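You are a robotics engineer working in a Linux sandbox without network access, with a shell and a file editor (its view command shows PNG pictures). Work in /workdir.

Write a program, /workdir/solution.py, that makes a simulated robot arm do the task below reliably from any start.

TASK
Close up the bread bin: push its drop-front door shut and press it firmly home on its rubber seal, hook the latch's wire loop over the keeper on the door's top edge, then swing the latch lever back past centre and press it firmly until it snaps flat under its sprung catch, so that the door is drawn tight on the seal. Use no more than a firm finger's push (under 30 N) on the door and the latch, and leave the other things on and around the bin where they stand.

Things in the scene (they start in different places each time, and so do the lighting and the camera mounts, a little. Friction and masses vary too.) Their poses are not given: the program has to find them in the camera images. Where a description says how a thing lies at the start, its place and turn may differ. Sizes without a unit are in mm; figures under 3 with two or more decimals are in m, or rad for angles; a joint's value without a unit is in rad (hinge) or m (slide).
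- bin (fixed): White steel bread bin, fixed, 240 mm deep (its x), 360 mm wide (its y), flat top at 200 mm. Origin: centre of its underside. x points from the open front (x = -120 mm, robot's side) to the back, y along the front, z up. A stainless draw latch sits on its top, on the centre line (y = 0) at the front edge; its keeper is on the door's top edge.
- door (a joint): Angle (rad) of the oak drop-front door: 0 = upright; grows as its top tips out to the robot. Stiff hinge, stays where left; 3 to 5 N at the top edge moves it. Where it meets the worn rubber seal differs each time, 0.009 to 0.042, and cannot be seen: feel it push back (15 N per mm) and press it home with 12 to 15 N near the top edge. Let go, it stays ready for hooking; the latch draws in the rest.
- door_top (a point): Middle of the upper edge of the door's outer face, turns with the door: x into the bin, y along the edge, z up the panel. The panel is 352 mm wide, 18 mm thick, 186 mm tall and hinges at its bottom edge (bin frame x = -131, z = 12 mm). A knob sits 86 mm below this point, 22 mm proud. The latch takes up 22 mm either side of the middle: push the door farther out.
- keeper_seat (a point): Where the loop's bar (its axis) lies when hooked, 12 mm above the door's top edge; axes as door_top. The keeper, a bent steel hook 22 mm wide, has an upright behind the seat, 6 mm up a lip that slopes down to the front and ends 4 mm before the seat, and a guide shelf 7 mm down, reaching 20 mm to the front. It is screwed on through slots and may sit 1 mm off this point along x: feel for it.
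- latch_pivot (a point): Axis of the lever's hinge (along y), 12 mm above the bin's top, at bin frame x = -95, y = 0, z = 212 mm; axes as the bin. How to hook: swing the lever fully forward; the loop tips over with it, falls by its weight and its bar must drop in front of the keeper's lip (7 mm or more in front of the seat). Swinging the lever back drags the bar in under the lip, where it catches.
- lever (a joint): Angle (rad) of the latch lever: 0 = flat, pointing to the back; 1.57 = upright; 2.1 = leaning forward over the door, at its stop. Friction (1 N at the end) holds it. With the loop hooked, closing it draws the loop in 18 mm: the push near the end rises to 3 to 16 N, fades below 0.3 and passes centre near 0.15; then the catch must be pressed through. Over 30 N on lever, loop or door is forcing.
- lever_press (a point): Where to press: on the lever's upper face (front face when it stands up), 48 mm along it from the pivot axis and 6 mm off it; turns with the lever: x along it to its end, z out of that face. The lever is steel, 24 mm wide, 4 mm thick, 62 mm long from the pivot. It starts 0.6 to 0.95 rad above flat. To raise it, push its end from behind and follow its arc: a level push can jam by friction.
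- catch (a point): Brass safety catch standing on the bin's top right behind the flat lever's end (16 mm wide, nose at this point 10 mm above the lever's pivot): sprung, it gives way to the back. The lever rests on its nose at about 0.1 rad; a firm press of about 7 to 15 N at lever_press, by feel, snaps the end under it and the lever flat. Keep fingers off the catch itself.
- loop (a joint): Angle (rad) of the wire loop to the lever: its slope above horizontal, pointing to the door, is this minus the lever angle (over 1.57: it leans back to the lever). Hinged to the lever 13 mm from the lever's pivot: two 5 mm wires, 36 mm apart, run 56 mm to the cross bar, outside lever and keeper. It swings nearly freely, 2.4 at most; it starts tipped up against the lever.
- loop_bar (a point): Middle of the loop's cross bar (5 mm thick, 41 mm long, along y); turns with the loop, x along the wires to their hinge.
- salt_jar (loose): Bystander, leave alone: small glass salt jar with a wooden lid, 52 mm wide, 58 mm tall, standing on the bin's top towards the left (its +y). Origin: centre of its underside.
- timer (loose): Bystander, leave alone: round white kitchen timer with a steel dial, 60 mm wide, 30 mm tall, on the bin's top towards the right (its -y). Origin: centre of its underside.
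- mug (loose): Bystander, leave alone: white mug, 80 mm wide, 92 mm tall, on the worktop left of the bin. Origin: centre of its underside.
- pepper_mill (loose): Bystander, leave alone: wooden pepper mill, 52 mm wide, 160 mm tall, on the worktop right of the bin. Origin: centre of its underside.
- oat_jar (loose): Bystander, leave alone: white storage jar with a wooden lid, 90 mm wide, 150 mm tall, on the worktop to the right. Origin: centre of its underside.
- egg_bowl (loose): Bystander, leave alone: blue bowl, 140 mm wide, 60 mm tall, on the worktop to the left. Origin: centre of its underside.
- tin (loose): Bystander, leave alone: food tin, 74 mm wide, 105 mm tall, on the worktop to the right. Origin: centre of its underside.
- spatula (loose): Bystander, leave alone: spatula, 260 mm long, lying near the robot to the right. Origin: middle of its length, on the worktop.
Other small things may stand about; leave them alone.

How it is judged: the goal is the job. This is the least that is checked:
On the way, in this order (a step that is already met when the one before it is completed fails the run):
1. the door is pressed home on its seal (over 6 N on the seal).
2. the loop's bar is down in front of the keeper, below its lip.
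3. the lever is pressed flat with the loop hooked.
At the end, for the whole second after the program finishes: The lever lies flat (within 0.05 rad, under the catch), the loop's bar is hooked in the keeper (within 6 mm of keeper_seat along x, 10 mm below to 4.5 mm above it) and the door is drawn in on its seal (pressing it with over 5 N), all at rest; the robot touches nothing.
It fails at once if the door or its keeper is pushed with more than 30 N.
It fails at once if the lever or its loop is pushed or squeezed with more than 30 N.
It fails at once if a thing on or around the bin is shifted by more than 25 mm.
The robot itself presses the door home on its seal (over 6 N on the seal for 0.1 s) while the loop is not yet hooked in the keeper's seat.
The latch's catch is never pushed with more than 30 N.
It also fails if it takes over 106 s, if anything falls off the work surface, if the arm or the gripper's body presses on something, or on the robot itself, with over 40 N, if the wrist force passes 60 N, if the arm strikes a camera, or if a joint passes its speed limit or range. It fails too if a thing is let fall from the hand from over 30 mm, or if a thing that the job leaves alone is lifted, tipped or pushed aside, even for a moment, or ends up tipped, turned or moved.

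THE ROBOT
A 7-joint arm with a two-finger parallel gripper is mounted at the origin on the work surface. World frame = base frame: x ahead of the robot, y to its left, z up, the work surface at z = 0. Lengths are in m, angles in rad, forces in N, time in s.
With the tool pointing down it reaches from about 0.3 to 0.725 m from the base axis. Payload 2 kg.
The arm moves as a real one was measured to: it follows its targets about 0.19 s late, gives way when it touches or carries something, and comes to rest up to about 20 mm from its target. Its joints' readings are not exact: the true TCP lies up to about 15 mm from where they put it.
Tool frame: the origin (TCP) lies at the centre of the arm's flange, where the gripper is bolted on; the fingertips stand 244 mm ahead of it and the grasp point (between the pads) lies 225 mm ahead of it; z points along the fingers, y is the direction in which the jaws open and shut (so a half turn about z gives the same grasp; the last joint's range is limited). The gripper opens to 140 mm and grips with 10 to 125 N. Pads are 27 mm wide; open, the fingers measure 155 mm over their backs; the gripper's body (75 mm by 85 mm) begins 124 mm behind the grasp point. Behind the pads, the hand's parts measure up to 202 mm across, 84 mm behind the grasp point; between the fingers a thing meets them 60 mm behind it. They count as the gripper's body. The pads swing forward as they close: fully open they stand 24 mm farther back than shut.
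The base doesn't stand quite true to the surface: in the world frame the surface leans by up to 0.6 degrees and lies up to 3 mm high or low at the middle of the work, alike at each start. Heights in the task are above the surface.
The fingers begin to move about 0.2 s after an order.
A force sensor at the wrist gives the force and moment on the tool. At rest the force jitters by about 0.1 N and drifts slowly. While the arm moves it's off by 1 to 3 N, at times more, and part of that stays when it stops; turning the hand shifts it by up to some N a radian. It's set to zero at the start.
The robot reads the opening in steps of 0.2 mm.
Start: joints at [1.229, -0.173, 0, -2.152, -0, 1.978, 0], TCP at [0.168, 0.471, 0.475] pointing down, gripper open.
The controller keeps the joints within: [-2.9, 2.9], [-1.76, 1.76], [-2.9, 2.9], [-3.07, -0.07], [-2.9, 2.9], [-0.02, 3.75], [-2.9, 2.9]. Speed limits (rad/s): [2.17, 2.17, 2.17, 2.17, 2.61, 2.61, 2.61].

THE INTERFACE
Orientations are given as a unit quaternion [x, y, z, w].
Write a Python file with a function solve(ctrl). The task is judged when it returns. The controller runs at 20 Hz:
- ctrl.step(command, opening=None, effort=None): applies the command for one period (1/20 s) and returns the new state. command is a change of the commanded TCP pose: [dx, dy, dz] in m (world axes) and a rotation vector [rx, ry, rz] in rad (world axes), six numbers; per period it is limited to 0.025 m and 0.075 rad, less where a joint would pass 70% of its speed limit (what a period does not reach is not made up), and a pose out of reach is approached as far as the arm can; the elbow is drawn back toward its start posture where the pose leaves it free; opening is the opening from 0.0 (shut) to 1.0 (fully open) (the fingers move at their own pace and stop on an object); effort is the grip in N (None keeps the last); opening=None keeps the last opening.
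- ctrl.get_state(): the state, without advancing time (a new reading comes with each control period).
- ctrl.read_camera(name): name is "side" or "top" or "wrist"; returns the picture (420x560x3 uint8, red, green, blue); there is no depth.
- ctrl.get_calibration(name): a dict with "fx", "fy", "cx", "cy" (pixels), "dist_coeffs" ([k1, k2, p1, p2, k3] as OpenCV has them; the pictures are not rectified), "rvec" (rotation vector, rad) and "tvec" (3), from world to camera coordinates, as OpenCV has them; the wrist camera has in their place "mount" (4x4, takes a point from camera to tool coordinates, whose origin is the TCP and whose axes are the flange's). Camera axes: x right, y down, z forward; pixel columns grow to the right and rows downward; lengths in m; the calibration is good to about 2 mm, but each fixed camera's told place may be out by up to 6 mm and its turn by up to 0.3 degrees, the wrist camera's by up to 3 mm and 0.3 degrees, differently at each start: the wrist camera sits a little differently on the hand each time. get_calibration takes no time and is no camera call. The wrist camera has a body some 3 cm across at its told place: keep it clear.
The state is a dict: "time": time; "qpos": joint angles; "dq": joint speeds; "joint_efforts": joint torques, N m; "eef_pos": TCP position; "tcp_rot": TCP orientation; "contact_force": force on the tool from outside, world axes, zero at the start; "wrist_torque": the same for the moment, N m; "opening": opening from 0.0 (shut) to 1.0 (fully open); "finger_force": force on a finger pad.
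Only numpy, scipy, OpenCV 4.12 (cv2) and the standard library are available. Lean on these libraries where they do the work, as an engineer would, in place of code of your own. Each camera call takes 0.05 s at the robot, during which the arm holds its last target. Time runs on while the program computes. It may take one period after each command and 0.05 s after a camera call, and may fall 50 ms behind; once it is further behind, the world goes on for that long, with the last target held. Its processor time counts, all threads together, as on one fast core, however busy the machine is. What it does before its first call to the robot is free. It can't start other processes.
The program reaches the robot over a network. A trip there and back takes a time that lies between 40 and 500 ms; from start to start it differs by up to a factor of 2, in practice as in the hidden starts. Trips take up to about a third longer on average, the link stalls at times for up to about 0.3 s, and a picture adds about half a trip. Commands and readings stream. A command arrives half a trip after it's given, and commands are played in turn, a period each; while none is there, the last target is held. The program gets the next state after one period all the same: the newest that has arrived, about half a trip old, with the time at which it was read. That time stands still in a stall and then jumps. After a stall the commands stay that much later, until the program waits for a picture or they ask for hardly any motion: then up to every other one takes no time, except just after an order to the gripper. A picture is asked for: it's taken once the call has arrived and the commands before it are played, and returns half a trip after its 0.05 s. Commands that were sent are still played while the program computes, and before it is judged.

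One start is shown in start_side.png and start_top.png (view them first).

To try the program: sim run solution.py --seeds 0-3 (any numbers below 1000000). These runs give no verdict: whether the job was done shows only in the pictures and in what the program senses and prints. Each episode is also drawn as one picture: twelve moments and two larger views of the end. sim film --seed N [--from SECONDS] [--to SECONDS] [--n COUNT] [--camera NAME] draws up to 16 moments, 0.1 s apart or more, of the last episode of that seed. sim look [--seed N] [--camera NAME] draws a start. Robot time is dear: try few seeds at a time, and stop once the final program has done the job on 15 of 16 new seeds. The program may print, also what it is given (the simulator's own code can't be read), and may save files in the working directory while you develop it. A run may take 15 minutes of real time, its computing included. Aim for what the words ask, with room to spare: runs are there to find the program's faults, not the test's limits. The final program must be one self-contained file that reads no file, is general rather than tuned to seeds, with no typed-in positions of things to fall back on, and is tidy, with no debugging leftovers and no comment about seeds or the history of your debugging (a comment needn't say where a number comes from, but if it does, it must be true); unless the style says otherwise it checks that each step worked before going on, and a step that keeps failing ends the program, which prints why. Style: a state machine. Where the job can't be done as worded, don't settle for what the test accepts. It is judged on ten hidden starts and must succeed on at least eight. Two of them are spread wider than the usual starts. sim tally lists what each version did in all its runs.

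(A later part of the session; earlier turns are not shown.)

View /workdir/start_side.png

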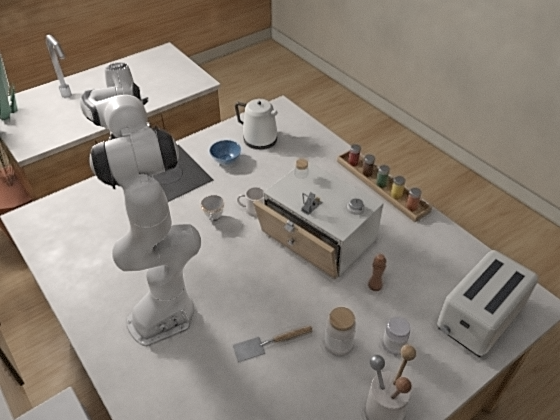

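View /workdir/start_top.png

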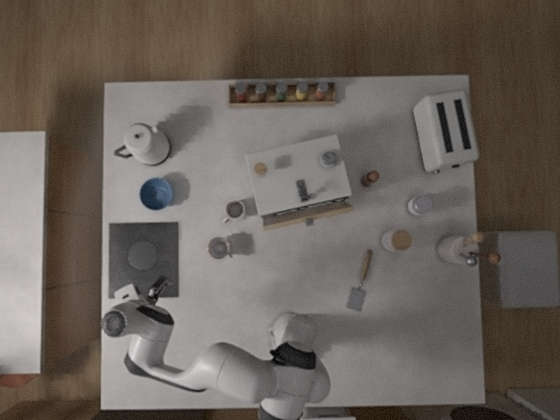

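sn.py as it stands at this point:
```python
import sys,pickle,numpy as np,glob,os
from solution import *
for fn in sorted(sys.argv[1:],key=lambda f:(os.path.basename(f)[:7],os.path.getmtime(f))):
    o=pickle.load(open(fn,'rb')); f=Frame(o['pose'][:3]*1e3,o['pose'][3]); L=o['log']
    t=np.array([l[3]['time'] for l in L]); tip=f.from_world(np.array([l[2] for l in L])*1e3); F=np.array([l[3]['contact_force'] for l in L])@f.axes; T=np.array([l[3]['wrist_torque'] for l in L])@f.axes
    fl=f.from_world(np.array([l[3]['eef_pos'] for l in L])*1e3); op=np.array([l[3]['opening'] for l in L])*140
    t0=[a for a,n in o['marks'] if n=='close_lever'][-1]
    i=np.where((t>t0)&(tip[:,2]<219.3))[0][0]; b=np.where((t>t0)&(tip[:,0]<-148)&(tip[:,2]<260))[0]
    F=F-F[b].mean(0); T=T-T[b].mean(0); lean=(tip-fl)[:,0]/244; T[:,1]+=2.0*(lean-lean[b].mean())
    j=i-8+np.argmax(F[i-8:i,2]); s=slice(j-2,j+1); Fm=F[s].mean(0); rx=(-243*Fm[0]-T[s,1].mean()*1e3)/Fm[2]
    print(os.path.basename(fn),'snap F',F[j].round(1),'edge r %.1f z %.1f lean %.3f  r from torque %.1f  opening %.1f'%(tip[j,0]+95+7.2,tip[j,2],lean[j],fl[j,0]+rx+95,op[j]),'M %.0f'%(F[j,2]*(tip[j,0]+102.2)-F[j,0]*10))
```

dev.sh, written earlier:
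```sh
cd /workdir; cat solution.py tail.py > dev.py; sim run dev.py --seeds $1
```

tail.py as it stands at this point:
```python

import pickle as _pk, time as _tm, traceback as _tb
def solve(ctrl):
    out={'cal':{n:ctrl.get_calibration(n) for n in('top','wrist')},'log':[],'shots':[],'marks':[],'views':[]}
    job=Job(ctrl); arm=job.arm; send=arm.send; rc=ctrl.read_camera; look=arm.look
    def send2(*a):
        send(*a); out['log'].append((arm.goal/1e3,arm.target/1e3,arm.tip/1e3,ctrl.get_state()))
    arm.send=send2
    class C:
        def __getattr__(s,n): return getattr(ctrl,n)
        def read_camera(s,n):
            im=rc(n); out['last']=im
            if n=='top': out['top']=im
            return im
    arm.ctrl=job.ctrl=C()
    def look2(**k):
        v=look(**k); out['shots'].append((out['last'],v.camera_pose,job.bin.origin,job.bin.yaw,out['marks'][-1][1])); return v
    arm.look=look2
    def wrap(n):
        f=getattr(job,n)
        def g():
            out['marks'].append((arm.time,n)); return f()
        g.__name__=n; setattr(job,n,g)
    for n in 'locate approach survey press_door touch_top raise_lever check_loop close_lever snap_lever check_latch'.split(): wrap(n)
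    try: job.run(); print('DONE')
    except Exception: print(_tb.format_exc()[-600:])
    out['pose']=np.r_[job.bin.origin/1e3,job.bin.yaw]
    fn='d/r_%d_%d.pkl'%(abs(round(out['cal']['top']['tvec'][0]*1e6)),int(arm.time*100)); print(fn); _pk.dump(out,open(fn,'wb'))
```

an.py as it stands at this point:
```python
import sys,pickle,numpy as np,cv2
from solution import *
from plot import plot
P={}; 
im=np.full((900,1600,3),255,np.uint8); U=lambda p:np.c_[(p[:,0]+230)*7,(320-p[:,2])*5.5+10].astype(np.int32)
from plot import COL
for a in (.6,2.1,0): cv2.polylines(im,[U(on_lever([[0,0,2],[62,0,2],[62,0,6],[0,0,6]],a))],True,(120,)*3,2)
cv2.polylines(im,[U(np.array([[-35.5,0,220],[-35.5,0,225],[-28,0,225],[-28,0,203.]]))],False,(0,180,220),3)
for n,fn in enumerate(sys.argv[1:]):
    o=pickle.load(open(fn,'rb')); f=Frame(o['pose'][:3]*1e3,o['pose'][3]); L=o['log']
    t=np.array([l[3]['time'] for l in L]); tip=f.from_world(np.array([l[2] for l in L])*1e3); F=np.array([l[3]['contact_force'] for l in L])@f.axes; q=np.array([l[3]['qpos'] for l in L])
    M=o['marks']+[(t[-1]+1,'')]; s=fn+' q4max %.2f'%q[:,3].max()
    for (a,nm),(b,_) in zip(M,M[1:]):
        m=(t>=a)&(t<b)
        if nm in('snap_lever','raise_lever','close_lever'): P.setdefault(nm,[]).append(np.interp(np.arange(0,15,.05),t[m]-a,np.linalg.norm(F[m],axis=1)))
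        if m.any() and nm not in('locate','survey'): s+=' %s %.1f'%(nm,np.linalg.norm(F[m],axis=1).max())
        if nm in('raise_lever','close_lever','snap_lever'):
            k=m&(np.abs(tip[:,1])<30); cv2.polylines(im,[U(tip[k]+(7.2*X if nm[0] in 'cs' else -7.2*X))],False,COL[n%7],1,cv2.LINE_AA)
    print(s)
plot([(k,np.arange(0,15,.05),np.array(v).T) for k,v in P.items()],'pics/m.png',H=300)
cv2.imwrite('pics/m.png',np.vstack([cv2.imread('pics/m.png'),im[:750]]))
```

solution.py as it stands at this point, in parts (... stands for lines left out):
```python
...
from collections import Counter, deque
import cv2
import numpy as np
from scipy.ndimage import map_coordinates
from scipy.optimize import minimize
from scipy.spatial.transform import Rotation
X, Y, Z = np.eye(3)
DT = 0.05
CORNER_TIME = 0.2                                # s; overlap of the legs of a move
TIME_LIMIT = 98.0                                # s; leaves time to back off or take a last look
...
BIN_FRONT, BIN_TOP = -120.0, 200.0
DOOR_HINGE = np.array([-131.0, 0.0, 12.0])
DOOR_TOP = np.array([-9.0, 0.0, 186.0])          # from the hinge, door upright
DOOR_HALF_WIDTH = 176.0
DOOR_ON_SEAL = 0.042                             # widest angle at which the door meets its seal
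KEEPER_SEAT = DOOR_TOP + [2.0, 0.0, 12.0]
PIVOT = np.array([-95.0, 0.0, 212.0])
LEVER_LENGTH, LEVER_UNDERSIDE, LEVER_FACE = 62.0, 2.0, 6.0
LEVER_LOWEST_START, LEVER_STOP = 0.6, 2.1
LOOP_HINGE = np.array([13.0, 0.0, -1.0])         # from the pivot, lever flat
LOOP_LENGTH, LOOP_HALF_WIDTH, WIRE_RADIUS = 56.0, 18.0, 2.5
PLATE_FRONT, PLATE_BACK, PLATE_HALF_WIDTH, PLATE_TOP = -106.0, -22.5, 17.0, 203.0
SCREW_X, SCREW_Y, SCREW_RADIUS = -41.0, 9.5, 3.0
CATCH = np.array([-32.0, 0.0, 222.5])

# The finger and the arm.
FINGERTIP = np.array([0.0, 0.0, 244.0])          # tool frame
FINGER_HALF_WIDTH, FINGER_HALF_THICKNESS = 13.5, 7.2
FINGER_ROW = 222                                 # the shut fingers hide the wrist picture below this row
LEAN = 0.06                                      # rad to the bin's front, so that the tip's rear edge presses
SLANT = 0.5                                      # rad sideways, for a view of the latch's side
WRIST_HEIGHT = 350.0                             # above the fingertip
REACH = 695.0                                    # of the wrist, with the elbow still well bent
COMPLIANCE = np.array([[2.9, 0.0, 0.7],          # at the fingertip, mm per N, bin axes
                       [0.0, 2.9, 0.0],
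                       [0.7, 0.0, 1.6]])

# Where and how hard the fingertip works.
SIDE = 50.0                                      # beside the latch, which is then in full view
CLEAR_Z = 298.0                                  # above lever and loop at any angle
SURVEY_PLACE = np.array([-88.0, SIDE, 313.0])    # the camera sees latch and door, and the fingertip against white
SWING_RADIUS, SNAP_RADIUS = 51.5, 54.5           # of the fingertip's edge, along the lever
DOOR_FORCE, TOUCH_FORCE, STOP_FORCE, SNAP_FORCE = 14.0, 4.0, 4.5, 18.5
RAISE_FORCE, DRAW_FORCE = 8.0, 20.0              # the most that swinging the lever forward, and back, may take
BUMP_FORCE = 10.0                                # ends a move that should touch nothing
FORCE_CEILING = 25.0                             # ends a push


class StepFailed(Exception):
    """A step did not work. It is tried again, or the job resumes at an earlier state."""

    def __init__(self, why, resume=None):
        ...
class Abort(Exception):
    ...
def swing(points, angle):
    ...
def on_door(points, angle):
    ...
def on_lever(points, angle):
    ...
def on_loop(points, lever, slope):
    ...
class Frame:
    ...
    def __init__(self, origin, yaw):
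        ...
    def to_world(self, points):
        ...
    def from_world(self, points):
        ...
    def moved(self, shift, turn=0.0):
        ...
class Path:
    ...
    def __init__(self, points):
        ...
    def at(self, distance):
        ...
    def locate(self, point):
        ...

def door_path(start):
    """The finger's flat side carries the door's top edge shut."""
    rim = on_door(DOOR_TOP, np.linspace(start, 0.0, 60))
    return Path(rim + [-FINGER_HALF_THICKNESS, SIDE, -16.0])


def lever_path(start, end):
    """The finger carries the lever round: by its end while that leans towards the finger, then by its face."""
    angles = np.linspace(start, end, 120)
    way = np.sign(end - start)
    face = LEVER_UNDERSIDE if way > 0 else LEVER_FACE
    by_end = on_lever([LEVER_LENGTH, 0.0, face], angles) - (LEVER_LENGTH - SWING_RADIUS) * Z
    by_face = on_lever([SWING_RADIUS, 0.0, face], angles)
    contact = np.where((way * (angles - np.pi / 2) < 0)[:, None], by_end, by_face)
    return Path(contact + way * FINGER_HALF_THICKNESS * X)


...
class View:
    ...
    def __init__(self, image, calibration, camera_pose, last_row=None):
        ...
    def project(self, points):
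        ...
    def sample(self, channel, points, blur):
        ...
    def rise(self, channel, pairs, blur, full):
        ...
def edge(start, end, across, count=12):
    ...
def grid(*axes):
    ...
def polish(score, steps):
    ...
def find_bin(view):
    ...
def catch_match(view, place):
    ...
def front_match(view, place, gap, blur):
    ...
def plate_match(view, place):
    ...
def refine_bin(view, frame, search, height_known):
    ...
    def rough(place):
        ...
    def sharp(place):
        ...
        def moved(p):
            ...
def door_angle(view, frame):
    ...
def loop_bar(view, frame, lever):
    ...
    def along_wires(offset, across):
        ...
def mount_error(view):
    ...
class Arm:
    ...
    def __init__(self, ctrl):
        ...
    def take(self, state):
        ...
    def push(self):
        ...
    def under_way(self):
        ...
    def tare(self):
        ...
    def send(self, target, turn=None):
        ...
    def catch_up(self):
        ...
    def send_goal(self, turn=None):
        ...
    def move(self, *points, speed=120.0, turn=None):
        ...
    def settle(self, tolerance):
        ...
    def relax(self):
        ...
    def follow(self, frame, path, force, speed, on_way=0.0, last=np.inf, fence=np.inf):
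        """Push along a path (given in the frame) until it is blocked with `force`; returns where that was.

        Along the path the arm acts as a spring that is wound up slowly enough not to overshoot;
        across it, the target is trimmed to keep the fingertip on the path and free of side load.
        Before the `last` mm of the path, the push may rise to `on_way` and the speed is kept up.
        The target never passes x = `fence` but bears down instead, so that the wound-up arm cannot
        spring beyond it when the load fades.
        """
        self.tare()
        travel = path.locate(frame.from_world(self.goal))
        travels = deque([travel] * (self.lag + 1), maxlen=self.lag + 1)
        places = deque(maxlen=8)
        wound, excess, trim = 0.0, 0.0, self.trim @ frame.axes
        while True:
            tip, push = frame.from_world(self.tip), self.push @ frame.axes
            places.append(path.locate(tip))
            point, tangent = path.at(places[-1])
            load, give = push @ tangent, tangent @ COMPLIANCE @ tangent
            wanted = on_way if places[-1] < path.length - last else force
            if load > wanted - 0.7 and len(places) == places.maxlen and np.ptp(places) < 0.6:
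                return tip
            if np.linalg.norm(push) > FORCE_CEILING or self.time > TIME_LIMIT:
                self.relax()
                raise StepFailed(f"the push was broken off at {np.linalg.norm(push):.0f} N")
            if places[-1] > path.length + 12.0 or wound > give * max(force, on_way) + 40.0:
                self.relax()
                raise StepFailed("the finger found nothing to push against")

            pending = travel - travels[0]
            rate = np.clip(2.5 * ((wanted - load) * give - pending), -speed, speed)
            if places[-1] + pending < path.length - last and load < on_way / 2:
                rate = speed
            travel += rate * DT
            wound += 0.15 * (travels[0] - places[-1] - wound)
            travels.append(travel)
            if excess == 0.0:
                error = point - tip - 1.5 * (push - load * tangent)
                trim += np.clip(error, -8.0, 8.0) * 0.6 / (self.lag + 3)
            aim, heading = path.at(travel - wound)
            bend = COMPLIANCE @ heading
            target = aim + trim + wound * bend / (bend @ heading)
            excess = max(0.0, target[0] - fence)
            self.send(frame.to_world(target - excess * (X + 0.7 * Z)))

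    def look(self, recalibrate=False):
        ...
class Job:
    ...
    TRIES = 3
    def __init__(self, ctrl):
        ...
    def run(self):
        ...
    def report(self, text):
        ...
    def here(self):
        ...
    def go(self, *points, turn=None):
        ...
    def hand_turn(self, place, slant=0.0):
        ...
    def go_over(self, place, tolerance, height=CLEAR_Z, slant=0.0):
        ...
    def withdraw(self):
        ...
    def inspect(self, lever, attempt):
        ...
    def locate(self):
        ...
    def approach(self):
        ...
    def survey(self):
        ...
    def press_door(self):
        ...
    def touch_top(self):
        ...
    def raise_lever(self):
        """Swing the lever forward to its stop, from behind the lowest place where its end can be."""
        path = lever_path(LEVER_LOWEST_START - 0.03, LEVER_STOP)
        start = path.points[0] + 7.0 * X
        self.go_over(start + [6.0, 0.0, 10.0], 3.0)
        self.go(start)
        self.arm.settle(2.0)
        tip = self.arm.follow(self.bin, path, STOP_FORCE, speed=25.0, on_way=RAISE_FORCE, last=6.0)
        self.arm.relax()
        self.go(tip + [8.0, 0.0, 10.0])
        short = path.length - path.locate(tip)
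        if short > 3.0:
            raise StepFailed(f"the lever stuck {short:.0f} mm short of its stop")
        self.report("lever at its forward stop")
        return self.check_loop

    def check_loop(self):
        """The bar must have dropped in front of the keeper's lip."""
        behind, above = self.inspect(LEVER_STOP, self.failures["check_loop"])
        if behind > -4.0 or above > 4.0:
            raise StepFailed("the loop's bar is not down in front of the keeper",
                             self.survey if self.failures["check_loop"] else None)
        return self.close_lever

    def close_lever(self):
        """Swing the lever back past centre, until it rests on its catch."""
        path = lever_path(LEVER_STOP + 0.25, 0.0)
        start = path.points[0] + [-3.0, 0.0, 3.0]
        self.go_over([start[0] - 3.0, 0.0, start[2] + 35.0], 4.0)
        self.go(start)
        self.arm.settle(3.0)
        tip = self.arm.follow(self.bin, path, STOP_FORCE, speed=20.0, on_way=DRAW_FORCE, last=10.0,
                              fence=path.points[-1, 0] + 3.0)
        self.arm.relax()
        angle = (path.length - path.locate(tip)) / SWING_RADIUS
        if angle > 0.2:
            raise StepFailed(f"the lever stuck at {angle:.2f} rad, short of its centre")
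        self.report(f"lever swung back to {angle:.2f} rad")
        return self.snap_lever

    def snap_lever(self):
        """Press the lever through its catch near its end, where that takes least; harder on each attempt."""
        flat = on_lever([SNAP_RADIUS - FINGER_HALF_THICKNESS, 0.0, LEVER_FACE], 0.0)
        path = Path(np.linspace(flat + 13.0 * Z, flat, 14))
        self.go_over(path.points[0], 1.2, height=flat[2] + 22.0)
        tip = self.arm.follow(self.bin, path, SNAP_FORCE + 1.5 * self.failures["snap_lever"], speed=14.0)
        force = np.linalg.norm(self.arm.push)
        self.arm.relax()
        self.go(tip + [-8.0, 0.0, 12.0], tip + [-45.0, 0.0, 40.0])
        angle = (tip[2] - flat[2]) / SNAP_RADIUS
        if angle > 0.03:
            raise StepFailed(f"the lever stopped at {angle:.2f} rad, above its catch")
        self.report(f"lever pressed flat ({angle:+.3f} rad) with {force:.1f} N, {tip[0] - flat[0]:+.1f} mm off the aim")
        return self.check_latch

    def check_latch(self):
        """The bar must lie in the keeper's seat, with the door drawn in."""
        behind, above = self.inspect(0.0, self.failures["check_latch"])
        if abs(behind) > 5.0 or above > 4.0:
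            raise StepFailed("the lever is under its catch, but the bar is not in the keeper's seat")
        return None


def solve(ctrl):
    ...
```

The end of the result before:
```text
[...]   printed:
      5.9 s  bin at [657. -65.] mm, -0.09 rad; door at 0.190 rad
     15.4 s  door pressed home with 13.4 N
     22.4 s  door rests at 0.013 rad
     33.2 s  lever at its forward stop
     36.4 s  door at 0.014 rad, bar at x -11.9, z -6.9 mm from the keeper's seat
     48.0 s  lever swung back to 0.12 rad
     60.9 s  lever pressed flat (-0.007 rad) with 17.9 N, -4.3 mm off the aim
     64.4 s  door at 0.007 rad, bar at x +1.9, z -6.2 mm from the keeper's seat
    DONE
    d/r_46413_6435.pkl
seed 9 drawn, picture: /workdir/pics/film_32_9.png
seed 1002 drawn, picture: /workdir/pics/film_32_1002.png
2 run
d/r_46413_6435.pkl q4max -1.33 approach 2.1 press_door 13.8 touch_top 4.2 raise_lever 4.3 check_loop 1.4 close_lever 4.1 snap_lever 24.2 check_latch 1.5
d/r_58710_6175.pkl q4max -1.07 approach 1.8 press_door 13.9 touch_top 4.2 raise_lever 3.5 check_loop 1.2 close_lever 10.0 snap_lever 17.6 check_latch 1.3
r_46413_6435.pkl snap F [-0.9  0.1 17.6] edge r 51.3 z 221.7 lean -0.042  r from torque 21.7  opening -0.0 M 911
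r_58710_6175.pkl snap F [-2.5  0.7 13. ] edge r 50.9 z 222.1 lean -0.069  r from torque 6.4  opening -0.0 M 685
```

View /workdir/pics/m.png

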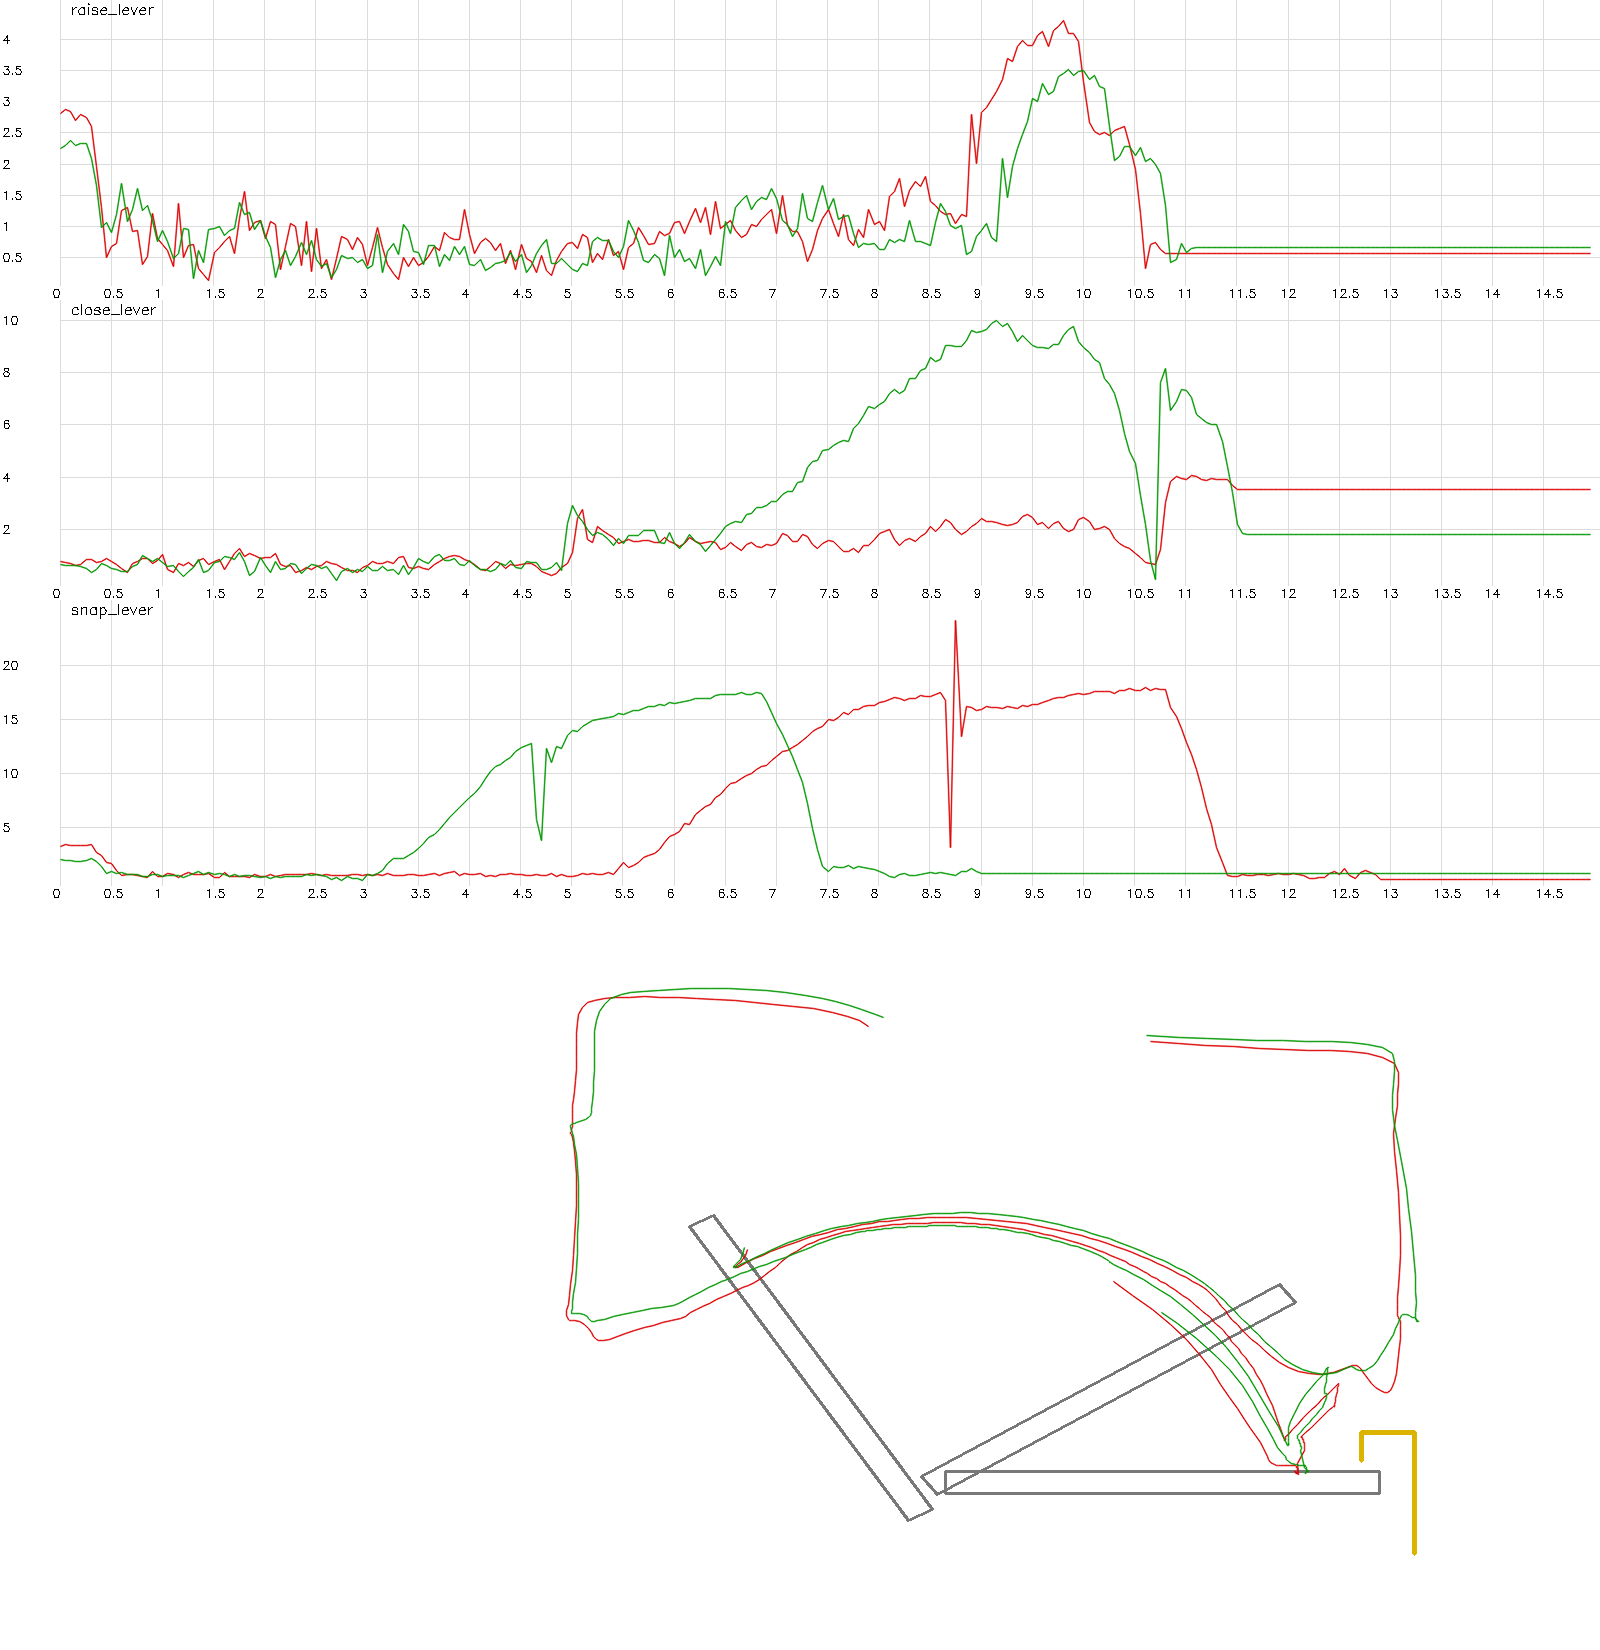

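```bash
cd /workdir; python3 - <<'E'
s=open('solution.py').read()
def rep(a,b):
    global s
    assert s.count(a)==1,a; s=s.replace(a,b)
rep('wound, excess, trim = 0.0, 0.0, self.trim @ frame.axes','wound, borne, excess, trim = 0.0, 0.0, 0.0, self.trim @ frame.axes')
rep('''            travels.append(travel)
''','''            borne += 0.25 * (load - borne)
            travels.append(travel)
''')
rep('''            bend = COMPLIANCE @ heading
            target = aim + trim + wound * bend / (bend @ heading)
''','''            bend = borne * COMPLIANCE @ heading
            target = aim + trim + bend + (wound - bend @ heading) * heading
''')
rep('tip + [-8.0, 0.0, 12.0], tip','tip + [-3.0, 0.0, 16.0], tip')
open('solution.py','w').write(s)
E
mv d/r_* d/old/; bash dev.sh 1002 | grep -E "peaks|lever"; sed 's/^LEAN = 0.06/LEAN = 0.18/; s/^REACH = 695/REACH = 710/' dev.py > st3.py; sim run st3.py --seeds 1002| grep -E "peaks|lever"; python3 an.py $(ls -tr d/r_*); python3 sn.py d/r_*
```

View /workdir/pics/m.png

```text
  peaks (forces smoothed over 0.04 s; joint_speed as a share of its limit): {'wrist_N': 20.66, 'joint_speed': 0.28}
     33.0 s  lever at its forward stop
     48.0 s  lever swung back to 0.12 rad
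     59.2 s  snap_lever failed: the lever stopped at 0.07 rad, above its catch
     71.2 s  lever pressed flat (-0.009 rad) with 19.5 N, +3.6 mm off the aim
  peaks (forces smoothed over 0.04 s; joint_speed as a share of its limit): {'wrist_N': 20.62, 'joint_speed': 0.29}
     32.5 s  lever at its forward stop
     47.6 s  lever swung back to 0.12 rad
     57.7 s  lever pressed flat (-0.010 rad) with 17.9 N, -1.4 mm off the aim
d/r_46413_7505.pkl q4max -1.33 approach 2.1 press_door 13.7 touch_top 4.6 raise_lever 4.3 check_loop 1.1 close_lever 4.6 snap_lever 33.3 snap_lever 19.7 check_latch 1.3
d/r_46413_6100.pkl q4max -0.97 approach 2.1 press_door 14.0 touch_top 4.1 raise_lever 4.4 check_loop 1.3 close_lever 4.3 snap_lever 30.9 check_latch 1.4
r_46413_7505.pkl snap F [-1.6  0.1 18. ] edge r 51.0 z 221.7 lean -0.047  r from torque 19.0  opening -0.0 M 934
r_46413_6100.pkl snap F [ 0.2  0.1 16.6] edge r 53.4 z 222.0 lean -0.170  r from torque 15.1  opening -0.0 M 886
```

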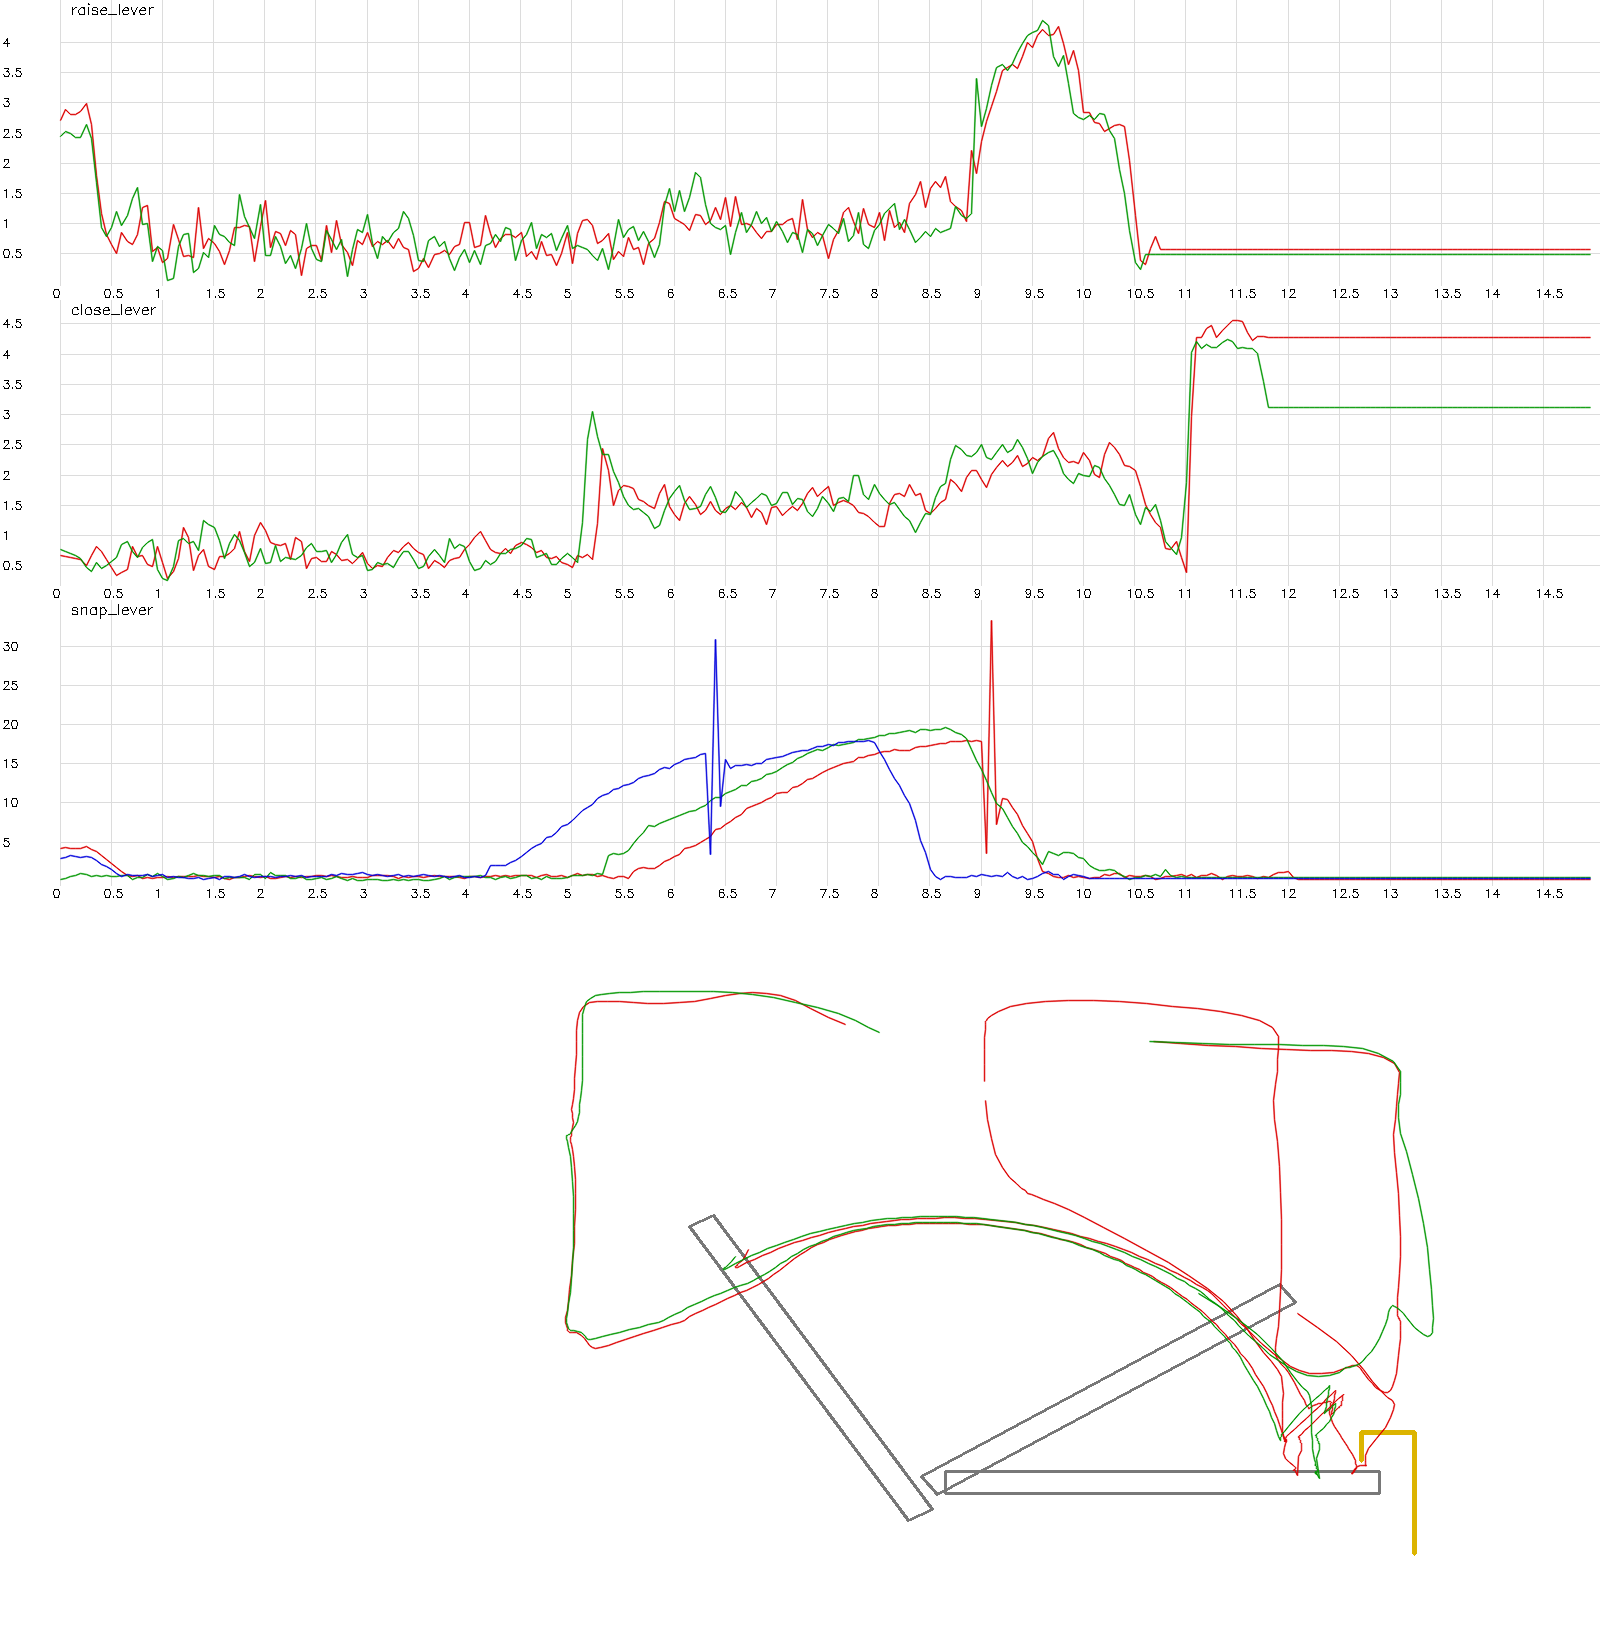

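```bash
cd /workdir; python3 - <<'E'
s=open('solution.py').read()
def rep(a,b):
    global s
    assert s.count(a)==1,a; s=s.replace(a,b)
a=s.index('SWING_RADIUS, SNAP_RADIUS'); b=s.index('BUMP_FORCE = ')
s=s[:a]+'''RAISE_RADIUS, PRESS_RADIUS = 51.5, 53.5          # of the fingertip's edge, along the lever
DOOR_FORCE, TOUCH_FORCE, STOP_FORCE, FLAT_FORCE = 14.0, 4.0, 4.5, 13.0
RAISE_LIMIT, SNAP_LIMIT = 8.0, 22.0              # the most that swinging the lever forward, and shut, may take
FLAT_MARGIN = 1.5                                # the catch holds the lever more than twice this high
'''+s[b:]
rep('FORCE_CEILING = 25.0','FORCE_CEILING = 26.0')
rep('def lever_path(start, end):','def lever_path(start, end, radius):')
rep('(LEVER_LENGTH - SWING_RADIUS)','(LEVER_LENGTH - radius)'); rep('on_lever([SWING_RADIUS,','on_lever([radius,')
rep('lever_path(LEVER_LOWEST_START - 0.03, LEVER_STOP)','lever_path(LEVER_LOWEST_START - 0.03, LEVER_STOP, RAISE_RADIUS)')
rep('on_way=RAISE_FORCE','on_way=RAISE_LIMIT')
a=s.index('    def close_lever'); b=s.index('    def check_latch')
s=s[:a]+'''    def close_lever(self):
        """Swing the lever back past centre and press it, near its end, until it snaps flat."""
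        path = lever_path(LEVER_STOP + 0.25, 0.0, PRESS_RADIUS)
        start, flat = path.points[0] + [-3.0, 0.0, 3.0], path.points[-1]
        self.go_over([start[0] - 3.0, 0.0, start[2] + 35.0], 4.0)
        self.go(start)
        self.arm.settle(3.0)
        self.arm.follow(self.bin, path, FLAT_FORCE, speed=18.0, on_way=SNAP_LIMIT, last=FLAT_MARGIN,
                        fence=flat[0] + 5.0)
        self.arm.relax()
        beyond, _, above = self.bin.from_world(self.arm.tip) - flat
        self.go(self.here() + [-5.0, 0.0, 15.0], self.here() + [-45.0, 0.0, 40.0])
        if above > FLAT_MARGIN + 0.5:
            raise StepFailed(f"the lever stopped at {above / PRESS_RADIUS:.2f} rad, above its catch")
        self.report(f"lever flat ({above / PRESS_RADIUS:+.3f} rad), pressed {PRESS_RADIUS + beyond:.0f} mm from its pivot")
        return self.check_latch

'''+s[b:]
open('solution.py','w').write(s)
E
sed -i 's/close_lever snap_lever check_latch/close_lever check_latch/' tail.py; sed -i "s/if nm in('snap_lever','raise/if nm in('press_door','raise/" an.py
mv d/r_* d/old/; bash dev.sh 9,19,1002 | grep -E "seed|peaks|lever|door p|DONE"; python3 an.py $(ls -tr d/r_*); python3 sn.py d/r_*
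```

View /workdir/pics/m.png

```text
seed 9: ran (57.87 s, 0.59 s of it while the program computed)
  peaks (forces smoothed over 0.04 s; joint_speed as a share of its limit): {'wrist_N': 17.51, 'joint_speed': 0.32}
     16.0 s  door pressed home with 13.4 N
     34.4 s  lever at its forward stop
     53.0 s  lever flat (+0.014 rad), pressed 54 mm from its pivot
    DONE
seed 19: ran (56.44 s, 0.59 s of it while the program computed)
  peaks (forces smoothed over 0.04 s; joint_speed as a share of its limit): {'wrist_N': 13.87, 'joint_speed': 0.22}
     14.2 s  door pressed home with 13.4 N
     32.6 s  lever at its forward stop
     51.5 s  lever flat (+0.002 rad), pressed 52 mm from its pivot
    DONE
seed 1002: ran (57.39 s, 0.61 s of it while the program computed)
  peaks (forces smoothed over 0.04 s; joint_speed as a share of its limit): {'wrist_N': 23.02, 'joint_speed': 0.28}
     15.3 s  door pressed home with 13.4 N
     33.0 s  lever at its forward stop
     52.4 s  lever flat (+0.010 rad), pressed 52 mm from its pivot
    DONE
seed 9 drawn, picture: /workdir/pics/film_37_9.png
seed 19 drawn, picture: /workdir/pics/film_37_19.png
seed 1002 drawn, picture: /workdir/pics/film_37_1002.png
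d/r_46413_5585.pkl q4max -1.33 approach 2.1 press_door 13.7 touch_top 4.6 raise_lever 4.3 check_loop 1.1 close_lever 29.5 check_latch 1.5
d/r_58710_5634.pkl q4max -1.07 approach 1.8 press_door 13.9 touch_top 4.4 raise_lever 3.7 check_loop 1.2 close_lever 29.0 check_latch 2.0
d/r_38789_5490.pkl q4max -1.61 approach 2.1 press_door 13.7 touch_top 4.2 raise_lever 4.3 check_loop 1.4 close_lever 18.4 check_latch 1.3
r_38789_5490.pkl snap F [-1.8 -1.   9.4] edge r 51.8 z 222.1 lean -0.081  r from torque 14.5  opening -0.0 M 504
r_46413_5585.pkl snap F [-4.3  0.  17.7] edge r 51.3 z 221.8 lean -0.074  r from torque 5.0  opening -0.0 M 951
r_58710_5634.pkl snap F [-1.7  0.2 13.2] edge r 53.8 z 222.2 lean -0.058  r from torque 27.1  opening -0.0 M 727
```

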